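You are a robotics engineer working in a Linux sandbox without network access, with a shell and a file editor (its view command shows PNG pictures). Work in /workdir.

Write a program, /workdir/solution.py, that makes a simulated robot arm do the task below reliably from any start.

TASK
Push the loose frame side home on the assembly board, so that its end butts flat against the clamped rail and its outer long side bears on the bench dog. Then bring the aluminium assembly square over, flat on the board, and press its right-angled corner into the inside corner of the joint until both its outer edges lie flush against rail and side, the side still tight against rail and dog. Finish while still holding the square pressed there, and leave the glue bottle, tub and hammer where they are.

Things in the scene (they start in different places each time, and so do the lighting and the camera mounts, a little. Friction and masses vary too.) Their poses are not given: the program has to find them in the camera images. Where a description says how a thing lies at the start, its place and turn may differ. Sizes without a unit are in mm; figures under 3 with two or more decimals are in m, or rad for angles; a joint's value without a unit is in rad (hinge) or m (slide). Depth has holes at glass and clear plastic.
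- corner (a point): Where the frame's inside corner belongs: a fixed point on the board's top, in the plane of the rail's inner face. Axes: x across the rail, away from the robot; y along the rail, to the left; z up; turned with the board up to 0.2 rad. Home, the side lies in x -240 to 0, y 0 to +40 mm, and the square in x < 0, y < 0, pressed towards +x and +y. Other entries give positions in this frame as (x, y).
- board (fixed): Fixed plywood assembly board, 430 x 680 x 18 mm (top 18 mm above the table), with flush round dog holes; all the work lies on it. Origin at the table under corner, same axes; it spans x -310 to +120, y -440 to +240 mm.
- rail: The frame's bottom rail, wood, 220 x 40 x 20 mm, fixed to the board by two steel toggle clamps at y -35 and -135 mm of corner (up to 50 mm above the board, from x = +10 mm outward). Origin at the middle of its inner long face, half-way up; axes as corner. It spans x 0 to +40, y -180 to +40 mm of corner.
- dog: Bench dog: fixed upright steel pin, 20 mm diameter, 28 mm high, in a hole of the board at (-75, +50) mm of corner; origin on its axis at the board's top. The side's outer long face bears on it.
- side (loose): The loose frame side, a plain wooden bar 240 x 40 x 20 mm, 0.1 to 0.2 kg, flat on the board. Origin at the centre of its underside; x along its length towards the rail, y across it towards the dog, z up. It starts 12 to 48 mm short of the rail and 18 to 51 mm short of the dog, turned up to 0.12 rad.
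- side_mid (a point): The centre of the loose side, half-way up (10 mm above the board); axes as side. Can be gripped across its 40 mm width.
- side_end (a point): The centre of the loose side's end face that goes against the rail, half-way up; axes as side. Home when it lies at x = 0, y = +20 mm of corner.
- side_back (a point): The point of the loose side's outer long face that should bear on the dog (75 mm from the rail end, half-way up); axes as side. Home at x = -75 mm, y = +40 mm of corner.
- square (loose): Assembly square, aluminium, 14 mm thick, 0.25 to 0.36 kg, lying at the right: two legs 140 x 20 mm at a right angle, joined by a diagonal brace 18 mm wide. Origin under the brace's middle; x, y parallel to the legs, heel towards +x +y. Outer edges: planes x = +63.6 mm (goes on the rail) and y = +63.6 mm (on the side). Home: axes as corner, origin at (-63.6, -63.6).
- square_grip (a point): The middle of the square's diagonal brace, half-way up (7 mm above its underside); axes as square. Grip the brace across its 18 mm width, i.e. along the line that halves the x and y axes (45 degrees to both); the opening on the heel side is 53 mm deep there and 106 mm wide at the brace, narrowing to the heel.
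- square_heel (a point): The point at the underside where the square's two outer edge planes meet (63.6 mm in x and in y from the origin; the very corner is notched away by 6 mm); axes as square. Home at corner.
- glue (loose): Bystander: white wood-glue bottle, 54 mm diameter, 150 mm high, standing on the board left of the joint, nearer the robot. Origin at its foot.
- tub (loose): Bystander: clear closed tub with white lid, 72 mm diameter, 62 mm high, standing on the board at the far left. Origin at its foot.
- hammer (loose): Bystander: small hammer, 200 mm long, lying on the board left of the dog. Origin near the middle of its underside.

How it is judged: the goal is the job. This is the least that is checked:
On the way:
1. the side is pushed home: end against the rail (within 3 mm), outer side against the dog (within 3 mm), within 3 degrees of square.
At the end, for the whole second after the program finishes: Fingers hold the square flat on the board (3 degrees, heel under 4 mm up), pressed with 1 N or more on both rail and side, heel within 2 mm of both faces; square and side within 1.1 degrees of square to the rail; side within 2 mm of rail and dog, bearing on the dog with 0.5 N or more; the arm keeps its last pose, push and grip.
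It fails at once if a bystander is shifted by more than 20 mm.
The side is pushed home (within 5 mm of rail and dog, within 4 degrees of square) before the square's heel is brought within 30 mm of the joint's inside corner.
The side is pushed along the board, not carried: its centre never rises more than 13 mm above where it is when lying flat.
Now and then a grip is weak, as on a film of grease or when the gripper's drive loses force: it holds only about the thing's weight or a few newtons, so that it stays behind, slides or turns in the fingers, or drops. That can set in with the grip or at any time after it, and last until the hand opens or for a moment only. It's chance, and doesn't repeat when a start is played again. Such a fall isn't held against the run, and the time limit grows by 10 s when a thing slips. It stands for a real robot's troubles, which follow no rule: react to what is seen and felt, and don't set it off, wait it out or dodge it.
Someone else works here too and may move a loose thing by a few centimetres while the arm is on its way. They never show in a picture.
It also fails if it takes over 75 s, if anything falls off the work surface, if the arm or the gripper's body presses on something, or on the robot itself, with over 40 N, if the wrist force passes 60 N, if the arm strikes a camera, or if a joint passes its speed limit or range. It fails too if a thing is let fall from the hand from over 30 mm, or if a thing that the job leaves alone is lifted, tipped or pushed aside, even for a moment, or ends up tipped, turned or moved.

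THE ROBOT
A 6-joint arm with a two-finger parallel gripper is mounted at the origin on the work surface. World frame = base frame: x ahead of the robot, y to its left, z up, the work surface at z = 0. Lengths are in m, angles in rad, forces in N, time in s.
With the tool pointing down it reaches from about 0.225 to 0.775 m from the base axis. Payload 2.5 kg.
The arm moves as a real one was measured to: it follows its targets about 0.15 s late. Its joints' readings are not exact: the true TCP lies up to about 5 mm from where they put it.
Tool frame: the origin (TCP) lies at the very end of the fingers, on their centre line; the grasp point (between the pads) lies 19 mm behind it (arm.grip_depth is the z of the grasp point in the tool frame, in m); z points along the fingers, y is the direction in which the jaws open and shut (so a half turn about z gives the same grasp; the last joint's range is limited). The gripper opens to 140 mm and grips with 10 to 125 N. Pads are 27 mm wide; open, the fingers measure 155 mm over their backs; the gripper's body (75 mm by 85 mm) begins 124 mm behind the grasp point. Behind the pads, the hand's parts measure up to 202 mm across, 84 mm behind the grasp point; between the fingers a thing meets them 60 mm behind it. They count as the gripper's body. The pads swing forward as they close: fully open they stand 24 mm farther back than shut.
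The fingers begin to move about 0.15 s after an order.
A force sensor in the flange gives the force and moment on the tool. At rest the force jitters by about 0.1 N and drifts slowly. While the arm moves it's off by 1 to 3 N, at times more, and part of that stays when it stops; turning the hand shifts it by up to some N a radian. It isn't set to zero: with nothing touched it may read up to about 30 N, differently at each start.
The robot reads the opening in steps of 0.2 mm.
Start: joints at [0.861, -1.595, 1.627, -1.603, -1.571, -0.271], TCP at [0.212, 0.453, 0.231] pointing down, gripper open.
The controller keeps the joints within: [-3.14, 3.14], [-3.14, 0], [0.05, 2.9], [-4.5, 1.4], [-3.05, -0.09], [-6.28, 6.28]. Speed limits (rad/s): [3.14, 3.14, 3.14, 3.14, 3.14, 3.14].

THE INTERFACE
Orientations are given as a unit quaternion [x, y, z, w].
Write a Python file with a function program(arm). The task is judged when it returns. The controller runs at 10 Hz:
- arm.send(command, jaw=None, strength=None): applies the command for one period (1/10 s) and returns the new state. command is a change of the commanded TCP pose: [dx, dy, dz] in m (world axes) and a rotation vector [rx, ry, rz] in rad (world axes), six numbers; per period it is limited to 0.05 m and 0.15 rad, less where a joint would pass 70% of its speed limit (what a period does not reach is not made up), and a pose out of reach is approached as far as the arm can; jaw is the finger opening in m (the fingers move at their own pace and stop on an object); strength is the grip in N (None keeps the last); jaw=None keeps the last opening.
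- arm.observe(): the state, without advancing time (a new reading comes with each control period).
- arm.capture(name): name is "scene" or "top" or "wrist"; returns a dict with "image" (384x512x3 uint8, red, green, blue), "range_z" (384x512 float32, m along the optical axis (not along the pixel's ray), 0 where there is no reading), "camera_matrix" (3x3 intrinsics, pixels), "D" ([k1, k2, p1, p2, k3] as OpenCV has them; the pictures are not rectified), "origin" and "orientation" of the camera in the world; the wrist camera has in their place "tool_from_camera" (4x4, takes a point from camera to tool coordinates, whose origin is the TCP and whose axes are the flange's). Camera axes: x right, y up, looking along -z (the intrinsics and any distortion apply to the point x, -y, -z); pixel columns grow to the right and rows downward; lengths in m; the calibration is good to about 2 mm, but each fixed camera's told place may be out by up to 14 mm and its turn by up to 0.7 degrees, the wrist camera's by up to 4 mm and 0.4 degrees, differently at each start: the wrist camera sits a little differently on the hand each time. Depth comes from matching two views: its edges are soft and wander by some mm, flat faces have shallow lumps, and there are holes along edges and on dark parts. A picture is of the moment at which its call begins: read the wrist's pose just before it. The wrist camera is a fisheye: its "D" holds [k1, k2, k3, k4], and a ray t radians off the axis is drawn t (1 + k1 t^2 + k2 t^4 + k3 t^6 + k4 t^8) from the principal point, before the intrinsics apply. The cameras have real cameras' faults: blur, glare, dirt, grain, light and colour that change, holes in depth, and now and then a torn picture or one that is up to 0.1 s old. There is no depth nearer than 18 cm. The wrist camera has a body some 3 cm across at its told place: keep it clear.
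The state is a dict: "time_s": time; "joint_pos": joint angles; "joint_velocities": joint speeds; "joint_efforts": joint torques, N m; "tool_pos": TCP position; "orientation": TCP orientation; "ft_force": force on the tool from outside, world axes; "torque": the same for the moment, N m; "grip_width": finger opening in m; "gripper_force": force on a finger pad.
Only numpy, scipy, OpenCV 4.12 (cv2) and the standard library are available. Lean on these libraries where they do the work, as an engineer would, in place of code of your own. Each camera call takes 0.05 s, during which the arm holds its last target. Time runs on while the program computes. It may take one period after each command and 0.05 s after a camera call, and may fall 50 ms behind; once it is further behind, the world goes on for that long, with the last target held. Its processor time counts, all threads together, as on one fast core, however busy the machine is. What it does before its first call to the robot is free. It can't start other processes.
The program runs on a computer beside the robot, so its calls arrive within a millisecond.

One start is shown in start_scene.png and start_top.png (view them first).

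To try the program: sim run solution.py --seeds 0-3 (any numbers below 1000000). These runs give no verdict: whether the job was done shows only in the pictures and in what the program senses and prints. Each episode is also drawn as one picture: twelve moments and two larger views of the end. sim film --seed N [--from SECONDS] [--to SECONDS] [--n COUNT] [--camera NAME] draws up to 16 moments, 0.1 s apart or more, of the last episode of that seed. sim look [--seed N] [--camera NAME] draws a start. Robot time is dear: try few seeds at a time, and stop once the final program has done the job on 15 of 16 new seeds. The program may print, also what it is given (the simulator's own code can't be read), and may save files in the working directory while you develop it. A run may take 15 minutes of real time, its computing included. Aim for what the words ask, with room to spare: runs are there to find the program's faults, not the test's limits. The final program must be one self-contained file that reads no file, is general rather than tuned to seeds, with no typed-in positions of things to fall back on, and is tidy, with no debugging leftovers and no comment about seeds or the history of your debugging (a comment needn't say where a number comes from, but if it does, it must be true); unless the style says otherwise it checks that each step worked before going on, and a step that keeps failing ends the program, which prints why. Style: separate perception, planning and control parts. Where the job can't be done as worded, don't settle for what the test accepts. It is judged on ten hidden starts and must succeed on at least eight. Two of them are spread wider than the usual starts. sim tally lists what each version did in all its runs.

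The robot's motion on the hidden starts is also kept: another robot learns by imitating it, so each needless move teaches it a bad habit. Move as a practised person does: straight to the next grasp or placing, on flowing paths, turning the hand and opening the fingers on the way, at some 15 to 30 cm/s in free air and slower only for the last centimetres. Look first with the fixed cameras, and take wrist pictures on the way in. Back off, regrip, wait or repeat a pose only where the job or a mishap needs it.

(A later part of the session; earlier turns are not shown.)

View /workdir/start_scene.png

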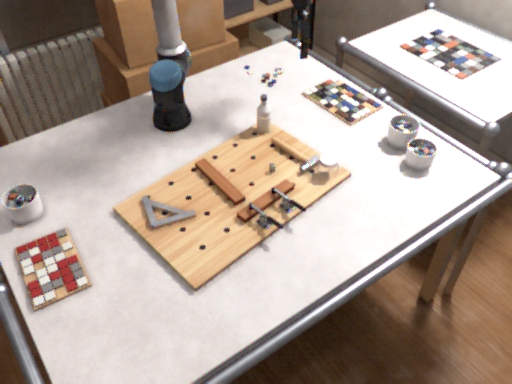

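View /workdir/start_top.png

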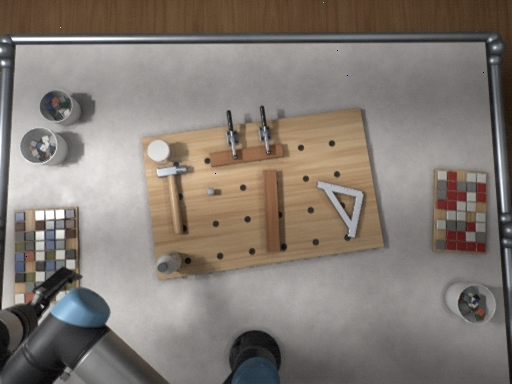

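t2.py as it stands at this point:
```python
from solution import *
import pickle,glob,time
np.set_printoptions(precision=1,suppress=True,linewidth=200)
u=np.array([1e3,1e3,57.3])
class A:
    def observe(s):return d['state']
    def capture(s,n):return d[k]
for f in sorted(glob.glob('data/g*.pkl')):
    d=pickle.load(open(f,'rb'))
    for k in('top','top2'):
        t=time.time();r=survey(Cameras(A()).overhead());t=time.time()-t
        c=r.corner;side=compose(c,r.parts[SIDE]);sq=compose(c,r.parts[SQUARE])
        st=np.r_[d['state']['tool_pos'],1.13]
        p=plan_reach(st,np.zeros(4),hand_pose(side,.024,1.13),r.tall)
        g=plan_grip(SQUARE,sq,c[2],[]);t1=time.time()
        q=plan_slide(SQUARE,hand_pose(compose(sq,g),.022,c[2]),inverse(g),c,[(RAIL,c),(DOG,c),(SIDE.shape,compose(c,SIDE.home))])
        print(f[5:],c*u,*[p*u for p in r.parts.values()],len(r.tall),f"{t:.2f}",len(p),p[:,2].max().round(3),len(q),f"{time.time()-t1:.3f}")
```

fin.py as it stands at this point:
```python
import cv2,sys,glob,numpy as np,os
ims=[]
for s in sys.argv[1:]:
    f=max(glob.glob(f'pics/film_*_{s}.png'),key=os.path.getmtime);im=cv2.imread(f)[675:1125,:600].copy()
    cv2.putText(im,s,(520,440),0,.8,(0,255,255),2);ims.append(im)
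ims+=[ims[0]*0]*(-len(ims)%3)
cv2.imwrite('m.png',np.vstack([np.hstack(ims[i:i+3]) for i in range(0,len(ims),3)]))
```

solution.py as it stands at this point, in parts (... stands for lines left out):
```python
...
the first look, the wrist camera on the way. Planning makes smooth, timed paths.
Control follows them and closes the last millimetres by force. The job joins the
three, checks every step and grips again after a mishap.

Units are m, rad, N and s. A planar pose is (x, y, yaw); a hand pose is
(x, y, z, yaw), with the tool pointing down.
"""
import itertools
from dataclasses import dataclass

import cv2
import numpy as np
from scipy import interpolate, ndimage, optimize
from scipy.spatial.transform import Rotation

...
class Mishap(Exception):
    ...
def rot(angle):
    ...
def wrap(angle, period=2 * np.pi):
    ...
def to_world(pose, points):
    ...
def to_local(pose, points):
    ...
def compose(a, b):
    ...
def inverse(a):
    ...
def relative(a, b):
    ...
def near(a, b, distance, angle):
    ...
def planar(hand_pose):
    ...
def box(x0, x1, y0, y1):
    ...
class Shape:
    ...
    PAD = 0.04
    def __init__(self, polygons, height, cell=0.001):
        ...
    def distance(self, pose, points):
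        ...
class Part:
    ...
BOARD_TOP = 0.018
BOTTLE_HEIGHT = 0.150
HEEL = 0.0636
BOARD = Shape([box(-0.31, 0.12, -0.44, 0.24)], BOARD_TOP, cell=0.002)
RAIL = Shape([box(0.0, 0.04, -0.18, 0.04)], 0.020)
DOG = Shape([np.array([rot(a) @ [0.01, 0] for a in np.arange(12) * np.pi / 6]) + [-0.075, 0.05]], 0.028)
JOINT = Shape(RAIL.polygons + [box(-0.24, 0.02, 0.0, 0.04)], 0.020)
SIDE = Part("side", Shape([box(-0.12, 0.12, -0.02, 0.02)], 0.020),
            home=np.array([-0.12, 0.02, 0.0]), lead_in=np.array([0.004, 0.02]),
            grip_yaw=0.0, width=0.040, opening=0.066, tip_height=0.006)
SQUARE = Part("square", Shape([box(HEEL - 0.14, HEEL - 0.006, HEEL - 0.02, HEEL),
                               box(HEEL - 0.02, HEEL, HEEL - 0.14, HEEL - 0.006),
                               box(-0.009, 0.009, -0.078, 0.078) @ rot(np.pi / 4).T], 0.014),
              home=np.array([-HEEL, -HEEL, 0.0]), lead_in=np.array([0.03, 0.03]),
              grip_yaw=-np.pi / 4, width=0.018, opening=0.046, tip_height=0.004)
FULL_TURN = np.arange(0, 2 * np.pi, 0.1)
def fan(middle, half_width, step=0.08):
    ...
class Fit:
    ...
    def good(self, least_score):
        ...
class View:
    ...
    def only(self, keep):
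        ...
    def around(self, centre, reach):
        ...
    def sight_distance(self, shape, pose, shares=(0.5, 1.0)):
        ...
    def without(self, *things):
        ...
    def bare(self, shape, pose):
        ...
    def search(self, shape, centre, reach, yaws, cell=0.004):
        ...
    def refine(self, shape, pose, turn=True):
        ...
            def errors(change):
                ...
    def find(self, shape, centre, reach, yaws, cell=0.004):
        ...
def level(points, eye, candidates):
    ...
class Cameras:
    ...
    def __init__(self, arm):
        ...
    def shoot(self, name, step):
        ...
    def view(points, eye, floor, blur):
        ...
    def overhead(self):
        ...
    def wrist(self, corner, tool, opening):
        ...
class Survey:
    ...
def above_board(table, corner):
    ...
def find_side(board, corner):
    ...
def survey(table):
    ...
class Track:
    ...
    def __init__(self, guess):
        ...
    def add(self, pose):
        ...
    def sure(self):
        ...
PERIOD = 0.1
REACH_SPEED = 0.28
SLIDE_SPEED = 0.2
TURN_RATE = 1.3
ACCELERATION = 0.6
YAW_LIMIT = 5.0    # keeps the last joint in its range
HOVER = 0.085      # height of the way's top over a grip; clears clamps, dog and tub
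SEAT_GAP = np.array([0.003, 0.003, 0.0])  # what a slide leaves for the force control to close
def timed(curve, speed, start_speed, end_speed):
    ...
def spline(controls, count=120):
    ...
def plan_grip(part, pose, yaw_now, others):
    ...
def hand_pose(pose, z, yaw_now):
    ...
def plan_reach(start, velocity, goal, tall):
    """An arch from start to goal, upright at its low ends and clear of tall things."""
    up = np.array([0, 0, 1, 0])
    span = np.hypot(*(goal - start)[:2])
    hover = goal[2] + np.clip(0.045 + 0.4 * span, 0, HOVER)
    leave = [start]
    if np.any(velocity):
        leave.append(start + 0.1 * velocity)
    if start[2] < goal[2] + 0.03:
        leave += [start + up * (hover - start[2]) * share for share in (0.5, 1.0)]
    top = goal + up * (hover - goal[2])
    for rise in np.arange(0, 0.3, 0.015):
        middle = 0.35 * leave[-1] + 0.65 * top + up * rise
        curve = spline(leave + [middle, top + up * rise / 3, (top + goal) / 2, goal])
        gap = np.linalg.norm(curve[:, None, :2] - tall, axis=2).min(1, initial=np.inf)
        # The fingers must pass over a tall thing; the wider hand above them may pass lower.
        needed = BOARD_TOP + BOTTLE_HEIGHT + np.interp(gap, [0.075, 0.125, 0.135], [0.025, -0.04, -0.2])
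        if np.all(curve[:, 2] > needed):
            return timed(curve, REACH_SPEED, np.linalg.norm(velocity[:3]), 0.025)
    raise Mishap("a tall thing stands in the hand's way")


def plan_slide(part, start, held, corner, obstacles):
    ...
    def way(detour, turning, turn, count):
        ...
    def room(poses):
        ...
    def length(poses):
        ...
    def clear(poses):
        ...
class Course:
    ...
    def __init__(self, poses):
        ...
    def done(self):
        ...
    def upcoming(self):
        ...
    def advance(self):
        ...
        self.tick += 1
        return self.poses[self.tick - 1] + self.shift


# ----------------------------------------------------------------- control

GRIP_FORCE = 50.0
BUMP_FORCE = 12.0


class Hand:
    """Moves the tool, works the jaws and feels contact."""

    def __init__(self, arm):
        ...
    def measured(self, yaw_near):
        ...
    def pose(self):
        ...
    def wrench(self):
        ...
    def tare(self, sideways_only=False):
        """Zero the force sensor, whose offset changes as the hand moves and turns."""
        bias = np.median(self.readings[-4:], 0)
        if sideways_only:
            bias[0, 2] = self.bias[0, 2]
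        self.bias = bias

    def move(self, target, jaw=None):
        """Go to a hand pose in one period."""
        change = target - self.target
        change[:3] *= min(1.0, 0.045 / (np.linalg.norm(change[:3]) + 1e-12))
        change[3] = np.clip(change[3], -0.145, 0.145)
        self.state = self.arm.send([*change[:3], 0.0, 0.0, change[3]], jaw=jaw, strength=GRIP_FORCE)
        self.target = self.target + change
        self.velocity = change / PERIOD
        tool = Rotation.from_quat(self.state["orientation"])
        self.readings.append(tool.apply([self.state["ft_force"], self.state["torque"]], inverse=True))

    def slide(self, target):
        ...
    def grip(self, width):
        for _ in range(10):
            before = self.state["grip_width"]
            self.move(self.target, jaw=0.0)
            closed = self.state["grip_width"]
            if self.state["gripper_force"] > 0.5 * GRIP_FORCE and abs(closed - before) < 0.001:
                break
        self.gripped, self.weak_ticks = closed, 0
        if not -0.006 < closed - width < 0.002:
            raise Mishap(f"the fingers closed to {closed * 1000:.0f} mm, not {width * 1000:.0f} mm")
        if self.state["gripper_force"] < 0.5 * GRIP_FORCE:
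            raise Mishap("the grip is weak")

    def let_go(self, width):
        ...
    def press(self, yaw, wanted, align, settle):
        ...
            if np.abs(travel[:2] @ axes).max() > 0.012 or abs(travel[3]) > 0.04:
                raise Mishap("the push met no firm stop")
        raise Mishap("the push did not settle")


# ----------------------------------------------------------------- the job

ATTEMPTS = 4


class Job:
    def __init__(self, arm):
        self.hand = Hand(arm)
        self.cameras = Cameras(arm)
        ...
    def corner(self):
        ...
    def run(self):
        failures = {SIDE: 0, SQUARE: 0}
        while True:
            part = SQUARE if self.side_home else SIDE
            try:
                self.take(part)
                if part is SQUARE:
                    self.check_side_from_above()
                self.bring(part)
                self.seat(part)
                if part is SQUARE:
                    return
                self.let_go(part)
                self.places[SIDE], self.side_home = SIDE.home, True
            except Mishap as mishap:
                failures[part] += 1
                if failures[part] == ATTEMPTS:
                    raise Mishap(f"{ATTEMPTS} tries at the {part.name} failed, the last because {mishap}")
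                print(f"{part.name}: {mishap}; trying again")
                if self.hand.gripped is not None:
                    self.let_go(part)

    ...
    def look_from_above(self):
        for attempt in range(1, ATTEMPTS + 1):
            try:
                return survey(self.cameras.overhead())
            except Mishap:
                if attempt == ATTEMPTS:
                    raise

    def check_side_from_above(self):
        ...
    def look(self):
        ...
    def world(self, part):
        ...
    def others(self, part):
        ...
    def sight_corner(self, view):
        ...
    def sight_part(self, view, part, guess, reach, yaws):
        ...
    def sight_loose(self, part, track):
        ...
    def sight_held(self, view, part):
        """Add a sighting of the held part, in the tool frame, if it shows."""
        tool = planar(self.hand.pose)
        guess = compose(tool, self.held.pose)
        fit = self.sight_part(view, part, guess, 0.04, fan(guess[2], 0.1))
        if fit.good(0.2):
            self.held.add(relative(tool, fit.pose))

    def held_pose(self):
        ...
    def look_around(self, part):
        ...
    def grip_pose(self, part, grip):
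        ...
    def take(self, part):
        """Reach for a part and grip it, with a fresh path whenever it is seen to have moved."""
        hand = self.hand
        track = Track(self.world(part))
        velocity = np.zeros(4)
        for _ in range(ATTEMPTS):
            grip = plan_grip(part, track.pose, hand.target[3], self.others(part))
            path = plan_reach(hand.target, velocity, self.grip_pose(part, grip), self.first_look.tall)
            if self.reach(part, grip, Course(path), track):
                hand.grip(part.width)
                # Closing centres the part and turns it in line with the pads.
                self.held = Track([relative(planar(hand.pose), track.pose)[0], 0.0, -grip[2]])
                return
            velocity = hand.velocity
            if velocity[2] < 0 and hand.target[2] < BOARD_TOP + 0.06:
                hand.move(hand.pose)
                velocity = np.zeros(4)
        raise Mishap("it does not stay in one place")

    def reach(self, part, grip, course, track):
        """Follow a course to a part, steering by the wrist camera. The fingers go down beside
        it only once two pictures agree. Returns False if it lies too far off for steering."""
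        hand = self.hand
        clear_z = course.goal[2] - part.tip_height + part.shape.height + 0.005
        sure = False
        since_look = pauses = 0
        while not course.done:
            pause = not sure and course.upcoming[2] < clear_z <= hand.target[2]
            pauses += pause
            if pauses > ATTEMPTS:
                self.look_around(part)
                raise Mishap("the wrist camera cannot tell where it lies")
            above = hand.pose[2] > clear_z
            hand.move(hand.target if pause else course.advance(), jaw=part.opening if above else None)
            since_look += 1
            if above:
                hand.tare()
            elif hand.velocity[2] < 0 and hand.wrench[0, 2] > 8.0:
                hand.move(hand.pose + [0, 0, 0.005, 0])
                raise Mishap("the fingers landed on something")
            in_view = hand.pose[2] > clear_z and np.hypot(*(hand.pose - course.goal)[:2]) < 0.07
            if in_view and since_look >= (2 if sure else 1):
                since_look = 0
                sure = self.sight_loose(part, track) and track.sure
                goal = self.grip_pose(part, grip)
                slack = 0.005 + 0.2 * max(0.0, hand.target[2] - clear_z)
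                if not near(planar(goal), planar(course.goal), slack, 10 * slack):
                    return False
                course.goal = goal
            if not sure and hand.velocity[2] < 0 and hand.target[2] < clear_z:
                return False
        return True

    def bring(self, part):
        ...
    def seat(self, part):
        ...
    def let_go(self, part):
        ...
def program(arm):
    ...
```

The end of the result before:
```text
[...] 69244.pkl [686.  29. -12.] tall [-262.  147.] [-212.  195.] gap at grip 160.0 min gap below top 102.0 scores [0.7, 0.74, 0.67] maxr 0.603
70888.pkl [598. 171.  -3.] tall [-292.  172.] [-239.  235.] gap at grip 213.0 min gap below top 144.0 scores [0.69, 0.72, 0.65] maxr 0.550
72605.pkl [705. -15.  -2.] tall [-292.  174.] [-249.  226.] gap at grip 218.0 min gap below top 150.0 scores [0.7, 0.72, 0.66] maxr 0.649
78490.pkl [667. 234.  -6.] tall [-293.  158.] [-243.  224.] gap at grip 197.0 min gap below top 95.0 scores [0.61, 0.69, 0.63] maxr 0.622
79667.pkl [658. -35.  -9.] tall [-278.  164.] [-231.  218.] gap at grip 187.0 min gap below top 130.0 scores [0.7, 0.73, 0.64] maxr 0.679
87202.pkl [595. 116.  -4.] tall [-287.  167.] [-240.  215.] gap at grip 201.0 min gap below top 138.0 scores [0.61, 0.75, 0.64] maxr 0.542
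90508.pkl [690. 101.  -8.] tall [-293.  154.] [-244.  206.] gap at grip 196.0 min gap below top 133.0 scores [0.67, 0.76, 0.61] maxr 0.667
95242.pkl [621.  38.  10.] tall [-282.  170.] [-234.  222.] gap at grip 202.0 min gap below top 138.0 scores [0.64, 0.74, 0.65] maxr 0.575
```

```bash
cd /workdir; python3 - <<'E'
s=open('solution.py').read()
def rep(a,b):
    global s
    assert s.count(a)==1,a
    s=s.replace(a,b)
rep('''        gap = np.linalg.norm(curve[:, None, :2] - tall, axis=2).min(1, initial=np.inf)
        # The fingers must pass over a tall thing; the wider hand above them may pass lower.
''','''        # The hand is slimmest along the tool's x. The fingers must pass over a tall thing
        # that comes close; a little farther off, only the wider parts above them must.
        gap = np.array([np.hypot(*(to_local(planar(pose), tall) * [1.3, 1]).T).min(initial=np.inf)
                        for pose in curve])
''')
rep('''        tool = planar(self.hand.pose)
        guess = compose(tool, self.held.pose)
''','''        if part is SIDE and self.held.pose[0] > 0.015:
            return  # held behind its middle, its end lies outside the picture
        tool = planar(self.hand.pose)
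        guess = compose(tool, self.held.pose)
''')
rep('''            pause = not sure and course.upcoming[2] < clear_z <= hand.target[2]
            pauses += pause
            if pauses > ATTEMPTS:
''','''            in_line = np.hypot(*(hand.pose - hand.target)[:2]) < 0.006
            pause = not (sure and in_line) and course.upcoming[2] < clear_z <= hand.target[2]
            pauses += pause
            if pauses > ATTEMPTS and sure:
                hand.take_bearings()
                return False
            if pauses > ATTEMPTS:
''')
rep('''    def move(self, target, jaw=None):''','''    def take_bearings(self):
        """At rest, account for any motion that the controller has left out."""
        self.target = np.r_[self.pose[:2], self.target[2:]]

    def move(self, target, jaw=None):''')
rep('''        self.gripped, self.weak_ticks = closed, 0
''','''        self.take_bearings()
        self.gripped, self.weak_ticks = closed, 0
''')
rep('''                if failures[part] == ATTEMPTS:''','''                if failures[part] > RETRIES:''')
rep('f"{ATTEMPTS} tries at','f"{failures[part]} tries at')
s=s.replace("pauses > ATTEMPTS","pauses > RETRIES")
rep("ATTEMPTS = 4","RETRIES = 4")
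rep('''        for attempt in range(1, ATTEMPTS + 1):
            try:
                return survey(self.cameras.overhead())
            except Mishap:
                if attempt == ATTEMPTS:
                    raise
''','''        for _ in range(RETRIES):
            with contextlib.suppress(Mishap):
                return survey(self.cameras.overhead())
        return survey(self.cameras.overhead())
''')
rep("import itertools\n","import contextlib\nimport itertools\n")
rep("for _ in range(ATTEMPTS):","for _ in range(RETRIES):")
rep('"it does not stay in one place"','"the hand could not be brought over it"')
open('solution.py','w').write(s)
E
sed -n 125,900p solution.py; awk 'length>118' solution.py
```

```text
                               box(HEEL - 0.02, HEEL, HEEL - 0.14, HEEL - 0.006),
                               box(-0.009, 0.009, -0.078, 0.078) @ rot(np.pi / 4).T], 0.014),
              home=np.array([-HEEL, -HEEL, 0.0]), lead_in=np.array([0.03, 0.03]),
              grip_yaw=-np.pi / 4, width=0.018, opening=0.046, tip_height=0.004)


# -------------------------------------------------------------- perception

FULL_TURN = np.arange(0, 2 * np.pi, 0.1)


def fan(middle, half_width, step=0.08):
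    count = int(half_width / step)
    return middle + step * np.arange(-count, count + 1)


@dataclass
class Fit:
    pose: np.ndarray
    score: float   # 1 for a shape seen whole and just as modelled, 0 for no evidence
    misfit: float  # rms error along its edges, as a share of its height

    def good(self, least_score):
        return self.score > least_score and self.misfit < 0.3


@dataclass
class View:
    """Depth points over a level floor."""
    xy: np.ndarray
    height: np.ndarray
    slant: np.ndarray  # how far each point's line of sight shifts in xy per unit of height
    blur: float        # half-width of an edge

    def only(self, keep):
        return View(self.xy[keep], self.height[keep], self.slant[keep], self.blur)

    def around(self, centre, reach):
        return self.only(np.abs(self.xy - centre).max(1) < reach)

    def sight_distance(self, shape, pose, shares=(0.5, 1.0)):
        """How far each line of sight passes the shape at the given shares of its height."""
        return np.min([shape.distance(pose, self.xy + self.slant * (share * shape.height - self.height)[:, None])
                       for share in shares], 0)

    def without(self, *things):
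        """The view with the given (shape, pose) pairs turned into floor."""
        view = self
        for shape, pose in things:
            gap = view.sight_distance(shape, pose, (0.0, 1.0))
            xy = view.xy + view.slant * ((gap < 0) * (shape.height - view.height))[:, None]
            view = View(xy, view.height * (gap > 0), view.slant * (gap > 0)[:, None], view.blur)
            view = view.only(np.abs(gap) > 1.5 * view.blur)
        return view

    def bare(self, shape, pose):
        """Whether the floor shows where the shape should stand."""
        inside = self.sight_distance(shape, pose, (1.0,)) < -0.006
        return np.count_nonzero(inside & (self.height < 0.3 * shape.height)) > 40

    def search(self, shape, centre, reach, yaws, cell=0.004):
        """The best coarse pose within reach of centre, and its score. Ties go to the nearest."""
        half = int((shape.radius + 0.012) / cell) + 1
        span = int(reach / cell) + half
        side = 2 * span + 1
        cells = np.round((self.xy - centre) / cell).astype(int) + span
        inside = ((cells >= 0) & (cells < side)).all(1)
        index = cells[inside] @ [side, 1]
        votes = np.clip(2 * self.height[inside] / shape.height - 1, -1, 1)
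        raised = np.bincount(index, votes, side ** 2) / np.bincount(index, minlength=side ** 2).clip(1)
        raised = raised.reshape(side, side).astype(np.float32)
        grid = (np.moveaxis(np.indices((2 * half + 1,) * 2), 0, -1) - half) * cell
        remoteness = 0.03 * np.hypot(*np.indices((2 * (span - half) + 1,) * 2) - (span - half)) * cell / reach
        results = []
        for yaw in yaws:
            gap = shape.distance(np.array([0.0, 0.0, yaw]), grid)
            body, rim = gap < 0, (gap > 0.002) & (gap < 0.012)
            template = ((body / body.sum() - rim / rim.sum()) / 2).astype(np.float32)
            scores = cv2.matchTemplate(raised, template, cv2.TM_CCORR) - remoteness
            _, score, _, (j, i) = cv2.minMaxLoc(scores)
            results.append((np.r_[centre + (np.array([i, j]) + half - span) * cell, yaw], score))
        return max(results, key=lambda result: result[1])

    def refine(self, shape, pose, turn=True):
        """Fit the shape's edges to the points; returns the pose and the misfit."""
        unit = np.array([0.001, 0.001, 0.01 * turn])
        for band in (0.012, 0.006):
            edge = self.only(np.abs(self.sight_distance(shape, pose)) < band + self.blur)
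            if len(edge.xy) < 100:
                return pose, np.inf
            edge = edge.only(slice(None, None, 1 + len(edge.xy) // 2500))
            filled = np.clip(edge.height / shape.height, -0.2, 1.2)

            def errors(change):
                gap = edge.sight_distance(shape, pose + change * unit)
                return np.r_[0.5 - 0.5 * np.tanh(gap / self.blur) - filled, 0.05 * change]

            result = optimize.least_squares(
                errors, np.zeros(3), jac=lambda x: optimize.approx_fprime(x, errors, 0.05),
                method="lm", max_nfev=8, ftol=1e-3)
            pose = pose + result.x * unit
        return pose, np.sqrt(np.mean(result.fun ** 2))

    def find(self, shape, centre, reach, yaws, cell=0.004):
        view = self.around(centre, reach + shape.radius + 0.02)
        pose, score = view.search(shape, centre, reach, yaws, cell)
        pose, misfit = view.refine(shape, pose, turn=len(yaws) > 1)
        return Fit(pose, score, misfit)


def level(points, eye, candidates):
    """Turn points about the camera until the main plane among the candidates is
    level. Returns them with z measured from that plane, and the plane's height."""
    sample = points[candidates]
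    if len(sample) < 300:
        raise Mishap("the camera does not see the work")
    sample = sample[::1 + len(sample) // 3000]
    terms = np.c_[sample[:, :2], np.ones(len(sample))]
    triples = np.random.default_rng(0).integers(len(sample), size=(60, 3))
    planes = (np.linalg.pinv(terms[triples]) @ sample[triples, 2:])[..., 0]
    plane = planes[(np.abs(terms @ planes.T - sample[:, 2:]) < 0.003).sum(0).argmax()]
    for _ in range(3):
        flat = np.abs(terms @ plane - sample[:, 2]) < 0.005
        plane = np.linalg.lstsq(terms[flat], sample[flat, 2], rcond=None)[0]
    turn = Rotation.from_rotvec([-plane[1], plane[0], 0]).as_matrix()
    floor = np.median((sample[flat] - eye) @ turn[2]) + eye[2]
    return (points - eye) @ turn.T + eye - [0, 0, floor], floor


class Cameras:
    """Takes depth pictures and turns them into views."""

    def __init__(self, arm):
        self.arm = arm
        self.rays = {}

    def shoot(self, name, step):
        """Every step-th pixel as a world point, which of them have depth, and the camera's place."""
        state = self.arm.observe()
        shot = self.arm.capture(name)
        depth = shot["range_z"][::step, ::step]
        if name not in self.rays:
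            pixels = step * np.indices(depth.shape, float)[::-1].reshape(2, -1).T[:, None].copy()
            lens = cv2.fisheye if name == "wrist" else cv2
            x, y = lens.undistortPoints(pixels, shot["camera_matrix"], shot["D"])[:, 0].T
            self.rays[name] = np.c_[x, -y, -np.ones_like(x)]
        if name == "wrist":
            tool = Rotation.from_quat(state["orientation"]).as_matrix()
            axes = tool @ shot["tool_from_camera"][:3, :3]
            eye = state["tool_pos"] + tool @ shot["tool_from_camera"][:3, 3]
        else:
            axes, eye = Rotation.from_quat(shot["orientation"]).as_matrix(), shot["origin"]
        return (self.rays[name] * depth.reshape(-1, 1)) @ axes.T + eye, depth > 0, eye

    @staticmethod
    def view(points, eye, floor, blur):
        slant = (eye[:2] - points[:, :2]) / (eye[2] - floor - points[:, 2:])
        return View(points[:, :2], points[:, 2], slant, blur)

    def overhead(self):
        """The table in front of the robot, from the top camera."""
        points, valid, eye = self.shoot("top", 1)
        points = points[valid.ravel() & (points[:, 0] > 0.1) & (np.hypot(*points[:, :2].T) < 1.0)]
        points, floor = level(points, eye, np.abs(points[:, 2]) < 0.05)
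        return self.view(points, eye, floor, blur=0.003)

    def wrist(self, corner, tool, opening):
        """The low things on the board from the wrist camera, and the board's apparent height."""
        points, valid, eye = self.shoot("wrist", 2)
        on_board = valid.ravel() & (BOARD.distance(corner, points[:, :2]) < -0.005)
        points, floor = level(points, eye, on_board)
        tall = ndimage.binary_dilation(valid & (points[:, 2] > 0.026).reshape(valid.shape), iterations=2)
        along, across = np.abs(to_local(tool, points[:, :2])).T
        fingers = (along < 0.02) & (np.abs(across - opening / 2 - 0.008) < 0.012)
        keep = valid.ravel() & ~tall.ravel() & ~fingers
        return self.view(points[keep], eye, floor, blur=0.0012), floor


@dataclass
class Survey:
    """What the top camera shows. Loose parts are placed in the corner frame."""
    corner: np.ndarray
    parts: dict
    tall: np.ndarray  # xy of whatever stands higher than the hand travels


def above_board(table, corner):
    """Cut a view of the table down to the board and measure heights from its top."""
    view = table.only(BOARD.distance(corner, table.xy) < 0.03)
    view.height = view.height - np.median(view.height[BOARD.distance(corner, view.xy) < -0.01])
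    return view


def find_side(board, corner):
    """Look for the side anywhere to the right of the dog."""
    view = board.only(board.height < 0.032).without((RAIL, corner), (DOG, corner))
    return view.find(SIDE.shape, to_world(corner, [-0.15, -0.12]), 0.17, fan(corner[2], 0.7))


def survey(table):
    low = table.only(table.height < 0.06)
    outline = low.find(BOARD, np.median(low.xy, 0), 0.45, fan(0.0, 0.5, 0.04), cell=0.008)
    if outline.score < 0.4:
        raise Mishap("the board is not to be seen")
    corner = table.only(table.height < 0.026).refine(BOARD, outline.pose)[0]
    board = above_board(table, corner)
    side = find_side(board, corner)
    rest = board.only(board.height < 0.032).without((RAIL, corner), (SIDE.shape, side.pose))
    square = rest.find(SQUARE.shape, to_world(corner, [-0.1, -0.22]), 0.23, FULL_TURN)
    fits = {SIDE: side, SQUARE: square}
    for part, fit in fits.items():
        if fit.score < 0.4:
            raise Mishap(f"the {part.name} is not to be seen")
    tall = board.xy[(board.height > 0.075) & (board.height < BOTTLE_HEIGHT + 0.02)]
    return Survey(corner, {part: relative(corner, fit.pose) for part, fit in fits.items()}, tall)


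class Track:
    """A pose estimate that one torn or late picture cannot upset."""

    def __init__(self, guess):
        self.pose = np.array(guess)
        self.sightings = []

    def add(self, pose):
        self.sightings.append(np.r_[pose[:2], self.pose[2] + wrap(pose[2] - self.pose[2])])
        recent = self.sightings[-3:]
        self.pose = np.median(recent, 0) if len(recent) == 3 else recent[-1]

    @property
    def sure(self):
        """Whether the newest sighting is borne out by another."""
        return any(near(self.sightings[-1], other, 0.004, 0.04) for other in self.sightings[-3:-1])


# ---------------------------------------------------------------- planning

PERIOD = 0.1
REACH_SPEED = 0.28
SLIDE_SPEED = 0.2
TURN_RATE = 1.3
ACCELERATION = 0.6
YAW_LIMIT = 5.0    # keeps the last joint in its range
HOVER = 0.085      # height of the way's top over a grip; clears clamps, dog and tub
SEAT_GAP = np.array([0.003, 0.003, 0.0])  # what a slide leaves for the force control to close


def timed(curve, speed, start_speed, end_speed):
    """Sample a dense curve of hand poses once a period: gentle in bends, slow at the end."""
    steps = np.diff(curve, axis=0) * [1, 1, 1, speed / TURN_RATE]
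    lengths = np.linalg.norm(steps, axis=1) + 1e-9
    along = np.r_[0, np.cumsum(lengths)]
    bend = np.linalg.norm(np.diff(steps / lengths[:, None], axis=0), axis=1) / lengths[1:]
    limit = np.r_[start_speed, np.sqrt(1.5 * ACCELERATION / (bend + 1e-9)), end_speed]
    limit = np.minimum(limit, np.minimum(speed, end_speed + 3.0 * (along[-1] - along)))
    reachable = limit ** 2 + 2 * ACCELERATION * np.abs(along[:, None] - along)
    speeds = np.sqrt(reachable.min(1))
    times = np.r_[0, np.cumsum(2 * lengths / (speeds[1:] + speeds[:-1]))]
    ticks = np.linspace(0, times[-1], int(times[-1] / PERIOD) + 2)[1:]
    return interpolate.make_interp_spline(times, curve, k=2)(ticks)


def spline(controls, count=120):
    """A smooth curve from the first control point to the last."""
    degree = min(3, len(controls) - 1)
    knots = np.r_[[0] * degree, np.linspace(0, 1, len(controls) - degree + 1), [1] * degree]
    return interpolate.BSpline(knots, np.array(controls), degree)(np.linspace(0, 1, count))


def plan_grip(part, pose, yaw_now, others):
    """The tool's planar pose in the part's frame."""
    if part is SQUARE:
        flips = [part.grip_yaw, part.grip_yaw + np.pi]
        return np.array([0.0, 0.0, min(flips, key=lambda yaw: abs(wrap(pose[2] + yaw - yaw_now)))])
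    # The side is taken with the camera facing the rail, at its middle if the fingers have room.
    reach = part.opening / 2 + 0.008
    fingers = np.array(list(itertools.product((-0.014, 0, 0.014), (-reach, reach))))
    for shift in (0.0, -0.03, -0.06, 0.08, -0.09):
        points = to_world(pose, fingers + [shift, 0])
        if all(shape.distance(place, points).min() > 0.005 for shape, place in others):
            return np.array([shift, 0.0, part.grip_yaw])
    raise Mishap("there is no room for the fingers beside the side")


def hand_pose(pose, z, yaw_now):
    """A planar pose as a hand pose, by the shortest turn the last joint allows."""
    yaw = yaw_now + wrap(pose[2] - yaw_now)
    return np.r_[pose[:2], z, yaw if abs(yaw) < YAW_LIMIT else wrap(yaw)]


def plan_reach(start, velocity, goal, tall):
    """An arch from start to goal, upright at its low ends and clear of tall things."""
    up = np.array([0, 0, 1, 0])
    span = np.hypot(*(goal - start)[:2])
    hover = goal[2] + np.clip(0.045 + 0.4 * span, 0, HOVER)
    leave = [start]
    if np.any(velocity):
        leave.append(start + 0.1 * velocity)
    if start[2] < goal[2] + 0.03:
        leave += [start + up * (hover - start[2]) * share for share in (0.5, 1.0)]
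    top = goal + up * (hover - goal[2])
    for rise in np.arange(0, 0.3, 0.015):
        middle = 0.35 * leave[-1] + 0.65 * top + up * rise
        curve = spline(leave + [middle, top + up * rise / 3, (top + goal) / 2, goal])
        # The hand is slimmest along the tool's x. The fingers must pass over a tall thing
        # that comes close; a little farther off, only the wider parts above them must.
        gap = np.array([np.hypot(*(to_local(planar(pose), tall) * [1.3, 1]).T).min(initial=np.inf)
                        for pose in curve])
        needed = BOARD_TOP + BOTTLE_HEIGHT + np.interp(gap, [0.075, 0.125, 0.135], [0.025, -0.04, -0.2])
        if np.all(curve[:, 2] > needed):
            return timed(curve, REACH_SPEED, np.linalg.norm(velocity[:3]), 0.025)
    raise Mishap("a tall thing stands in the hand's way")


def plan_slide(part, start, held, corner, obstacles):
< truncated lines 316-414 >
...elf.readings[-4:], 0)
        if sideways_only:
            bias[0, 2] = self.bias[0, 2]
        self.bias = bias

    def take_bearings(self):
        """At rest, account for any motion that the controller has left out."""
        self.target = np.r_[self.pose[:2], self.target[2:]]

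    def move(self, target, jaw=None):
        """Go to a hand pose in one period."""
        change = target - self.target
        change[:3] *= min(1.0, 0.045 / (np.linalg.norm(change[:3]) + 1e-12))
        change[3] = np.clip(change[3], -0.145, 0.145)
        self.state = self.arm.send([*change[:3], 0.0, 0.0, change[3]], jaw=jaw, strength=GRIP_FORCE)
        self.target = self.target + change
        self.velocity = change / PERIOD
        tool = Rotation.from_quat(self.state["orientation"])
        self.readings.append(tool.apply([self.state["ft_force"], self.state["torque"]], inverse=True))

    def slide(self, target):
        """Move a held part in the plane, keeping it lightly on the board."""
        lift = self.wrench[0, 2]
        z = self.target[2] + np.clip(0.00004 * (lift - np.clip(lift, 0.0, 2.0)), -0.0001, 0.0005)
        self.move(np.r_[target[:2], z, target[3]])
        self.weak_ticks = self.weak_ticks + 1 if self.state["gripper_force"] < 0.3 * GRIP_FORCE else 0
        if self.weak_ticks > 1 or abs(self.state["grip_width"] - self.gripped) > 0.0025:
            raise Mishap("the grip gave way")

    def grip(self, width):
        for _ in range(10):
            before = self.state["grip_width"]
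            self.move(self.target, jaw=0.0)
            closed = self.state["grip_width"]
            if self.state["gripper_force"] > 0.5 * GRIP_FORCE and abs(closed - before) < 0.001:
                break
        self.take_bearings()
        self.gripped, self.weak_ticks = closed, 0
        if not -0.006 < closed - width < 0.002:
            raise Mishap(f"the fingers closed to {closed * 1000:.0f} mm, not {width * 1000:.0f} mm")
        if self.state["gripper_force"] < 0.5 * GRIP_FORCE:
            raise Mishap("the grip is weak")

    def let_go(self, width):
        """Take the push off and open the fingers just clear of the part."""
        relaxed = self.pose if np.hypot(*self.wrench[0, :2]) > 5.0 else self.target
        self.move(relaxed, jaw=width + 0.014)
        for _ in range(6):
            self.move(relaxed)
            if self.state["grip_width"] > width + 0.004:
                break
        self.gripped = None

    def press(self, yaw, wanted, align, settle):
        """Push a held part until the wanted forces along the x and y axes of a frame
        turned by yaw have held for settle periods. An axis with a force of zero only
        gives way. With align, the hand also turns until the part bears evenly."""
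        axes, start = rot(yaw), self.target
        wanted = np.array(wanted)
        steady = 0
        for _ in range(50):
            force, moment = self.wrench
            push = -force[:2] @ axes
            error = np.where(wanted > 0, wanted - push, np.minimum(0.0, 3.0 - push))
            bearing = np.all(push > 0.6 * wanted)
            twist = moment[2] if align and bearing else 0.0
            steady = steady + 1 if np.all(np.abs(error) < 2.0) and abs(twist) < 0.3 else 0
            if steady >= settle:
                return
            # The arm is stiffer along x, away from its base, as along y.
            step = np.clip(error * [0.000045, 0.00007], -0.0006, 0.0006)
            self.slide(self.target + np.r_[axes @ step, 0.0, 0.004 * (twist - np.clip(twist, -0.1, 0.1))])
            travel = self.target - start
            if np.abs(travel[:2] @ axes).max() > 0.012 or abs(travel[3]) > 0.04:
                raise Mishap("the push met no firm stop")
        raise Mishap("the push did not settle")


# ----------------------------------------------------------------- the job

RETRIES = 4


class Job:
    def __init__(self, arm):
        self.hand = Hand(arm)
        self.cameras = Cameras(arm)
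        self.first_look = self.look_from_above()
        self.corner_track = Track(self.first_look.corner)
        self.places = dict(self.first_look.parts)
        self.held = None                       # track of the gripped part, in the tool frame
        self.floors = []
        self.side_home = False

    @property
    def corner(self):
        return self.corner_track.pose

    def run(self):
        failures = {SIDE: 0, SQUARE: 0}
        while True:
            part = SQUARE if self.side_home else SIDE
            try:
                self.take(part)
                if part is SQUARE:
                    self.check_side_from_above()
                self.bring(part)
                self.seat(part)
                if part is SQUARE:
                    return
                self.let_go(part)
                self.places[SIDE], self.side_home = SIDE.home, True
            except Mishap as mishap:
                failures[part] += 1
                if failures[part] > RETRIES:
                    raise Mishap(f"{failures[part]} tries at the {part.name} failed, the last because {mishap}")
                print(f"{part.name}: {mishap}; trying again")
                if self.hand.gripped is not None:
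                    self.let_go(part)

    # Looking

    def look_from_above(self):
        for _ in range(RETRIES):
            with contextlib.suppress(Mishap):
                return survey(self.cameras.overhead())
        return survey(self.cameras.overhead())

    def check_side_from_above(self):
        """Object if two pictures running show the side away from home."""
        corner = self.first_look.corner
        for _ in range(2):
            fit = find_side(above_board(self.cameras.overhead(), corner), corner)
            place = relative(corner, fit.pose)
            if not fit.good(0.5) or near(place, SIDE.home, 0.007, 0.05):
                return
        self.places[SIDE], self.side_home = place, False
        raise Mishap("the side is no longer home")

    def look(self):
        view, floor = self.cameras.wrist(self.corner, planar(self.hand.pose), self.hand.state["grip_width"])
        self.floors.append(floor)
        return view

    def world(self, part):
        return compose(self.corner, self.places[part])

    def others(self, part):
        other = SQUARE if part is SIDE else SIDE
        return [(RAIL, self.corner), (DOG, self.corner), (other.shape, self.world(other))]

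    def sight_corner(self, view):
        """Place the corner frame by the rail; once the side is home, shift it by the whole joint."""
        if self.side_home:
            fit = view.find(JOINT, self.corner[:2], 0.03, [self.corner[2]])
        else:
            fit = view.find(RAIL, self.corner[:2], 0.04, fan(self.corner[2], 0.03, 0.025))
        if fit.good(0.15 if self.side_home else 0.25):
            self.corner_track.add(fit.pose)

    def sight_part(self, view, part, guess, reach, yaws):
        view = view.around(guess[:2], reach + part.shape.radius + 0.02)
        return view.without(*self.others(part)).find(part.shape, guess[:2], reach, yaws)

    def sight_loose(self, part, track):
        """Take a picture of a part on the board and add it to the track. Returns whether it showed."""
        view = self.look()
        if part is SIDE:
            self.sight_corner(view)
        fit = self.sight_part(view, part, track.pose, 0.07, fan(track.pose[2], 0.6))
        if fit.good(0.2):
            track.add(fit.pose)
            self.places[part] = relative(self.corner, track.pose)
        return fit.good(0.2)

    def sight_held(self, view, part):
        """Add a sighting of the held part, in the tool frame, if it shows."""
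        if part is SIDE and self.held.pose[0] > 0.015:
            return  # held behind its middle, its end lies outside the picture
        tool = planar(self.hand.pose)
        guess = compose(tool, self.held.pose)
        fit = self.sight_part(view, part, guess, 0.04, fan(guess[2], 0.1))
        if fit.good(0.2):
            self.held.add(relative(tool, fit.pose))

    def held_pose(self):
        return compose(planar(self.hand.pose), self.held.pose)

    def look_around(self, part):
        """Rise for a wide view of a part that is not where it was."""
        hand = self.hand
        above = np.r_[hand.target[:2], BOARD_TOP + 0.2, hand.target[3]]
        for pose in timed(spline([hand.target, above]), REACH_SPEED, 0.0, 0.05):
            hand.move(pose)
        yaws = FULL_TURN if part is SQUARE else fan(self.corner[2], 0.7)
        fit = self.sight_part(self.look(), part, self.world(part), 0.15, yaws)
        if fit.good(0.25):
            self.places[part] = relative(self.corner, fit.pose)

    # Acting

    def grip_pose(self, part, grip):
        # The arm's and the wrist camera's heights are both a little off: go between them.
        seen = np.median(self.floors[-5:]) if self.floors else BOARD_TOP
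        z = 0.4 * BOARD_TOP + 0.6 * seen + part.tip_height
        return hand_pose(compose(self.world(part), grip), z, self.hand.target[3])

    def take(self, part):
        """Reach for a part and grip it, with a fresh path whenever it is seen to have moved."""
        hand = self.hand
        track = Track(self.world(part))
        velocity = np.zeros(4)
        for _ in range(RETRIES):
            grip = plan_grip(part, track.pose, hand.target[3], self.others(part))
            path = plan_reach(hand.target, velocity, self.grip_pose(part, grip), self.first_look.tall)
            if self.reach(part, grip, Course(path), track):
                hand.grip(part.width)
                # Closing centres the part and turns it in line with the pads.
                self.held = Track([relative(planar(hand.pose), track.pose)[0], 0.0, -grip[2]])
                return
            velocity = hand.velocity
            if velocity[2] < 0 and hand.target[2] < BOARD_TOP + 0.06:
                hand.move(hand.pose)
                velocity = np.zeros(4)
        raise Mishap("the hand could not be brought over it")

    def reach(self, part, grip, course, track):
        """Follow a course to a part, steering by the wrist camera. The fingers go down beside
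        it only once two pictures agree. Returns False if it lies too far off for steering."""
        hand = self.hand
        clear_z = course.goal[2] - part.tip_height + part.shape.height + 0.005
        sure = False
        since_look = pauses = 0
        while not course.done:
            in_line = np.hypot(*(hand.pose - hand.target)[:2]) < 0.006
            pause = not (sure and in_line) and course.upcoming[2] < clear_z <= hand.target[2]
            pauses += pause
            if pauses > RETRIES and sure:
                hand.take_bearings()
                return False
            if pauses > RETRIES:
                self.look_around(part)
                raise Mishap("the wrist camera cannot tell where it lies")
            above = hand.pose[2] > clear_z
            hand.move(hand.target if pause else course.advance(), jaw=part.opening if above else None)
            since_look += 1
            if above:
                hand.tare()
            elif hand.velocity[2] < 0 and hand.wrench[0, 2] > 8.0:
                hand.move(hand.pose + [0, 0, 0.005, 0])
                raise Mishap("the fingers landed on something")
            in_view = hand.pose[2] > clear_z and np.hypot(*(hand.pose - course.goal)[:2]) < 0.07
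            if in_view and since_look >= (2 if sure else 1):
                since_look = 0
                sure = self.sight_loose(part, track) and track.sure
                goal = self.grip_pose(part, grip)
                slack = 0.005 + 0.2 * max(0.0, hand.target[2] - clear_z)
                if not near(planar(goal), planar(course.goal), slack, 10 * slack):
                    return False
                course.goal = goal
            if not sure and hand.velocity[2] < 0 and hand.target[2] < clear_z:
                return False
        return True

    def bring(self, part):
        """Slide the held part to just short of home, watching it and the corner in the same pictures."""
        hand = self.hand
        if near(self.places[part], part.home, 0.005, 0.02):
            return
        gripped_at = self.held.pose
        course = Course(plan_slide(part, hand.target, gripped_at, self.corner, self.others(part)))
        self.corner_track = Track(self.corner)
        since_look = side_missing = 0
        while not course.done:
            hand.slide(course.advance())
            since_look += 1
            if np.hypot(*hand.wrench[0, :2]) > BUMP_FORCE:
                raise Mishap("it ran into something")
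            left = np.hypot(*(hand.pose - course.goal)[:2])
            closing_in = left < 0.07 and abs(hand.pose[3] - course.goal[3]) < 0.3
            if left > 0.01:
                hand.tare(sideways_only=True)
            if left < 0.006 or since_look < (2 if closing_in else 4):
                continue
            since_look = 0
            view = self.look()
            self.sight_held(view, part)
            recent = self.held.sightings[-2:]
            if len(recent) == 2 and not any(near(pose, gripped_at, 0.008, 0.06) for pose in recent):
                raise Mishap("it slid in the fingers")
            if closing_in:
                self.sight_corner(view.without((part.shape, self.held_pose()), (DOG, self.corner)))
                missing = self.side_home and view.bare(SIDE.shape, self.world(SIDE))
                side_missing = side_missing + 1 if missing else 0
                if side_missing > 1:
                    self.side_home = False
                    raise Mishap("the side is no longer home")
            tool = compose(compose(self.corner, part.home - SEAT_GAP), inverse(self.held.pose))
            course.goal = hand_pose(tool, course.goal[2], course.goal[3])

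    def seat(self, part):
        """Bear the part to the left, then slide it along that stop until it butts on the rail.
        The second push outweighs the friction of the first, so that both stops are really met."""
        hand, yaw = self.hand, self.corner[2]
        hand.press(yaw, [0.0, 7.0], align=False, settle=1)
        if part is SIDE:
            hand.press(yaw, [13.0, 5.0], align=False, settle=1)
        else:
            hand.press(yaw, [13.0, 8.0], align=True, settle=4)
        for _ in range(2):
            self.held = Track(self.held.pose)
            self.sight_held(self.look(), part)
            if near(relative(self.corner, self.held_pose()), part.home, 0.008, 0.04):
                return
        raise Mishap("it stopped away from home")

    def let_go(self, part):
        if self.held is not None:
            self.places[part] = relative(self.corner, self.held_pose())
        self.hand.let_go(part.width)
        self.held = None


def program(arm):
    try:
        Job(arm).run()
        print("Done: the square is pressed into the joint.")
    except Mishap as mishap:
        print(f"Stopped: {mishap}.")
```

```bash
cd /workdir; python3 - <<'E'
s=open('solution.py').read()
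def rep(a,b):
    global s
    assert s.count(a)==1,a
    s=s.replace(a,b)
rep("away from its base, as along y","away from its base, than along y")
rep('''def timed(curve, speed, start_speed, end_speed):
''','''def timed(curve, speed, start_velocity, end_speed):
''')
rep('''    steps = np.diff(curve, axis=0) * [1, 1, 1, speed / TURN_RATE]
''','''    scale = np.array([1, 1, 1, speed / TURN_RATE])
    start_speed = np.linalg.norm(start_velocity * scale)
    steps = np.diff(curve, axis=0) * scale
''')
rep("np.linalg.norm(velocity[:3]), 0.025","velocity, 0.025")
rep('''        for _ in range(10):
            before = self.state["grip_width"]
''','''        opened = self.state["grip_width"]
        for _ in range(10):
            before = self.state["grip_width"]
''')
rep('''if self.state["gripper_force"] > 0.5 * GRIP_FORCE and abs(closed - before) < 0.001:''','''if closed < opened - 0.003 and abs(closed - before) < 0.001:''')
rep('''            if np.hypot(*hand.wrench[0, :2]) > BUMP_FORCE:
                raise Mishap("it ran into something")
            left = np.hypot(*(hand.pose - course.goal)[:2])
''','''            left = np.hypot(*(hand.pose - course.goal)[:2])
            resistance = np.hypot(*hand.wrench[0, :2])
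            if left < 0.01 and resistance > TOUCH_FORCE:
                hand.slide(hand.pose)
                return
            if resistance > BUMP_FORCE:
                raise Mishap("it ran into something")
''')
rep("BUMP_FORCE = 12.0","TOUCH_FORCE = 6.0\nBUMP_FORCE = 12.0")
rep("self.wrench[0, :2]) > 5.0","self.wrench[0, :2]) > TOUCH_FORCE")
rep("hand.wrench[0, 2] > 8.0","hand.wrench[0, 2] > TOUCH_FORCE")
rep('''                if not near(planar(goal), planar(course.goal), slack, 10 * slack):
''','''                same_place = plan_grip(part, track.pose, goal[3], self.others(part))[0] == grip[0]
                if not (same_place and near(planar(goal), planar(course.goal), slack, 10 * slack)):
''')
rep('''        return np.min([shape.distance(pose, self.xy + self.slant * (share * shape.height - self.height)[:, None])
                       for share in shares], 0)''','''        rises = [share * shape.height - self.height for share in shares]
        return np.min([shape.distance(pose, self.xy + self.slant * rise[:, None]) for rise in rises], 0)''')
rep('''        remoteness = 0.03 * np.hypot(*np.indices((2 * (span - half) + 1,) * 2) - (span - half)) * cell / reach
''','''        offsets = np.arange(half - span, span - half + 1) * cell
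        remoteness = 0.03 * np.hypot(offsets[:, None], offsets) / reach
''')
rep("np.r_[centre + (np.array([i, j]) + half - span) * cell, yaw]","np.r_[centre + offsets[[i, j]], yaw]")
rep("        self.held = None                       # track","        self.held = None  # track")
rep('''    def run(self):
''','''    def run(self):
        """Do the job. Returns the final push towards the rail and towards the side."""
''')
rep('''                if part is SQUARE:
                    return
''','''                if part is SQUARE:
                    return -self.hand.wrench[0, :2] @ rot(self.corner[2])
''')
rep('''        Job(arm).run()
        print("Done: the square is pressed into the joint.")
''','''        rail, side = Job(arm).run()
        print(f"Done: the square is held with {rail:.0f} N towards the rail, {side:.0f} N towards the side.")
''')
rep('"""Object if two pictures running show the side away from home."""','"""Raise a mishap if two pictures in a row show the side away from home."""')
open('solution.py','w').write(s)
E
OMP_NUM_THREADS=1 python3 t2.py | tail -3; sim run solution.py --seeds 100-107 | grep -v drawn; python3 fin.py 100 101 102 103 104 105 106 107
```

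View /workdir/m.png

```text
g79667.pkl [658.4 -34.9  -9.5] [-169.2  -18.1   -6.4] [ -24.4 -340.1  104.9] 258 0.25 34 0.233 32 0.009
g95242.pkl [620.9  38.3  10.3] [-151.3  -14.5   -1.5] [-175.3 -223.2   59.2] 254 0.25 32 0.233 22 0.003
g95242.pkl [621.1  37.8  10.4] [-152.8  -13.6   -1.8] [-175.2 -221.8   60.3] 261 0.26 32 0.233 22 0.003
seed 100: ran (17.92 s, 0.28 s of it while the program computed)
  peaks (forces smoothed over 0.04 s; joint_speed as a share of its limit): {'wrist_N': 19.19, 'joint_speed': 0.2}
  printed:
    Done: the square is held with 13 N towards the rail, 8 N towards the side.
seed 101: ran (18.39 s, 0.29 s of it while the program computed)
  peaks (forces smoothed over 0.04 s; joint_speed as a share of its limit): {'wrist_N': 17.87, 'joint_speed': 0.36}
  printed:
    Done: the square is held with 13 N towards the rail, 8 N towards the side.
seed 102: ran (18.97 s, 0.27 s of it while the program computed)
  peaks (forces smoothed over 0.04 s; joint_speed as a share of its limit): {'wrist_N': 17.31, 'joint_speed': 0.39}
  printed:
    Done: the square is held with 13 N towards the rail, 8 N towards the side.
seed 103: ran (17.85 s, 0.3 s of it while the program computed)
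  peaks (forces smoothed over 0.04 s; joint_speed as a share of its limit): {'wrist_N': 17.88, 'joint_speed': 0.36}
  printed:
    Done: the square is held with 11 N towards the rail, 9 N towards the side.
seed 104: ran (18.56 s, 0.26 s of it while the program computed)
  peaks (forces smoothed over 0.04 s; joint_speed as a share of its limit): {'wrist_N': 17.4, 'joint_speed': 0.34}
  printed:
    Done: the square is held with 13 N towards the rail, 8 N towards the side.
seed 105: ran (16.92 s, 0.27 s of it while the program computed)
  peaks (forces smoothed over 0.04 s; joint_speed as a share of its limit): {'wrist_N': 18.02, 'joint_speed': 0.41}
  printed:
    Done: the square is held with 13 N towards the rail, 8 N towards the side.
seed 106: ran (19.1 s, 0.25 s of it while the program computed)
  peaks (forces smoothed over 0.04 s; joint_speed as a share of its limit): {'wrist_N': 18.44, 'joint_speed': 0.41}
  printed:
    Done: the square is held with 13 N towards the rail, 8 N towards the side.
seed 107: ran (19.0 s, 0.3 s of it while the program computed)
  peaks (forces smoothed over 0.04 s; joint_speed as a share of its limit): {'wrist_N': 18.67, 'joint_speed': 0.36}
  printed:
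    Done: the square is held with 13 N towards the rail, 8 N towards the side.
8 run
```

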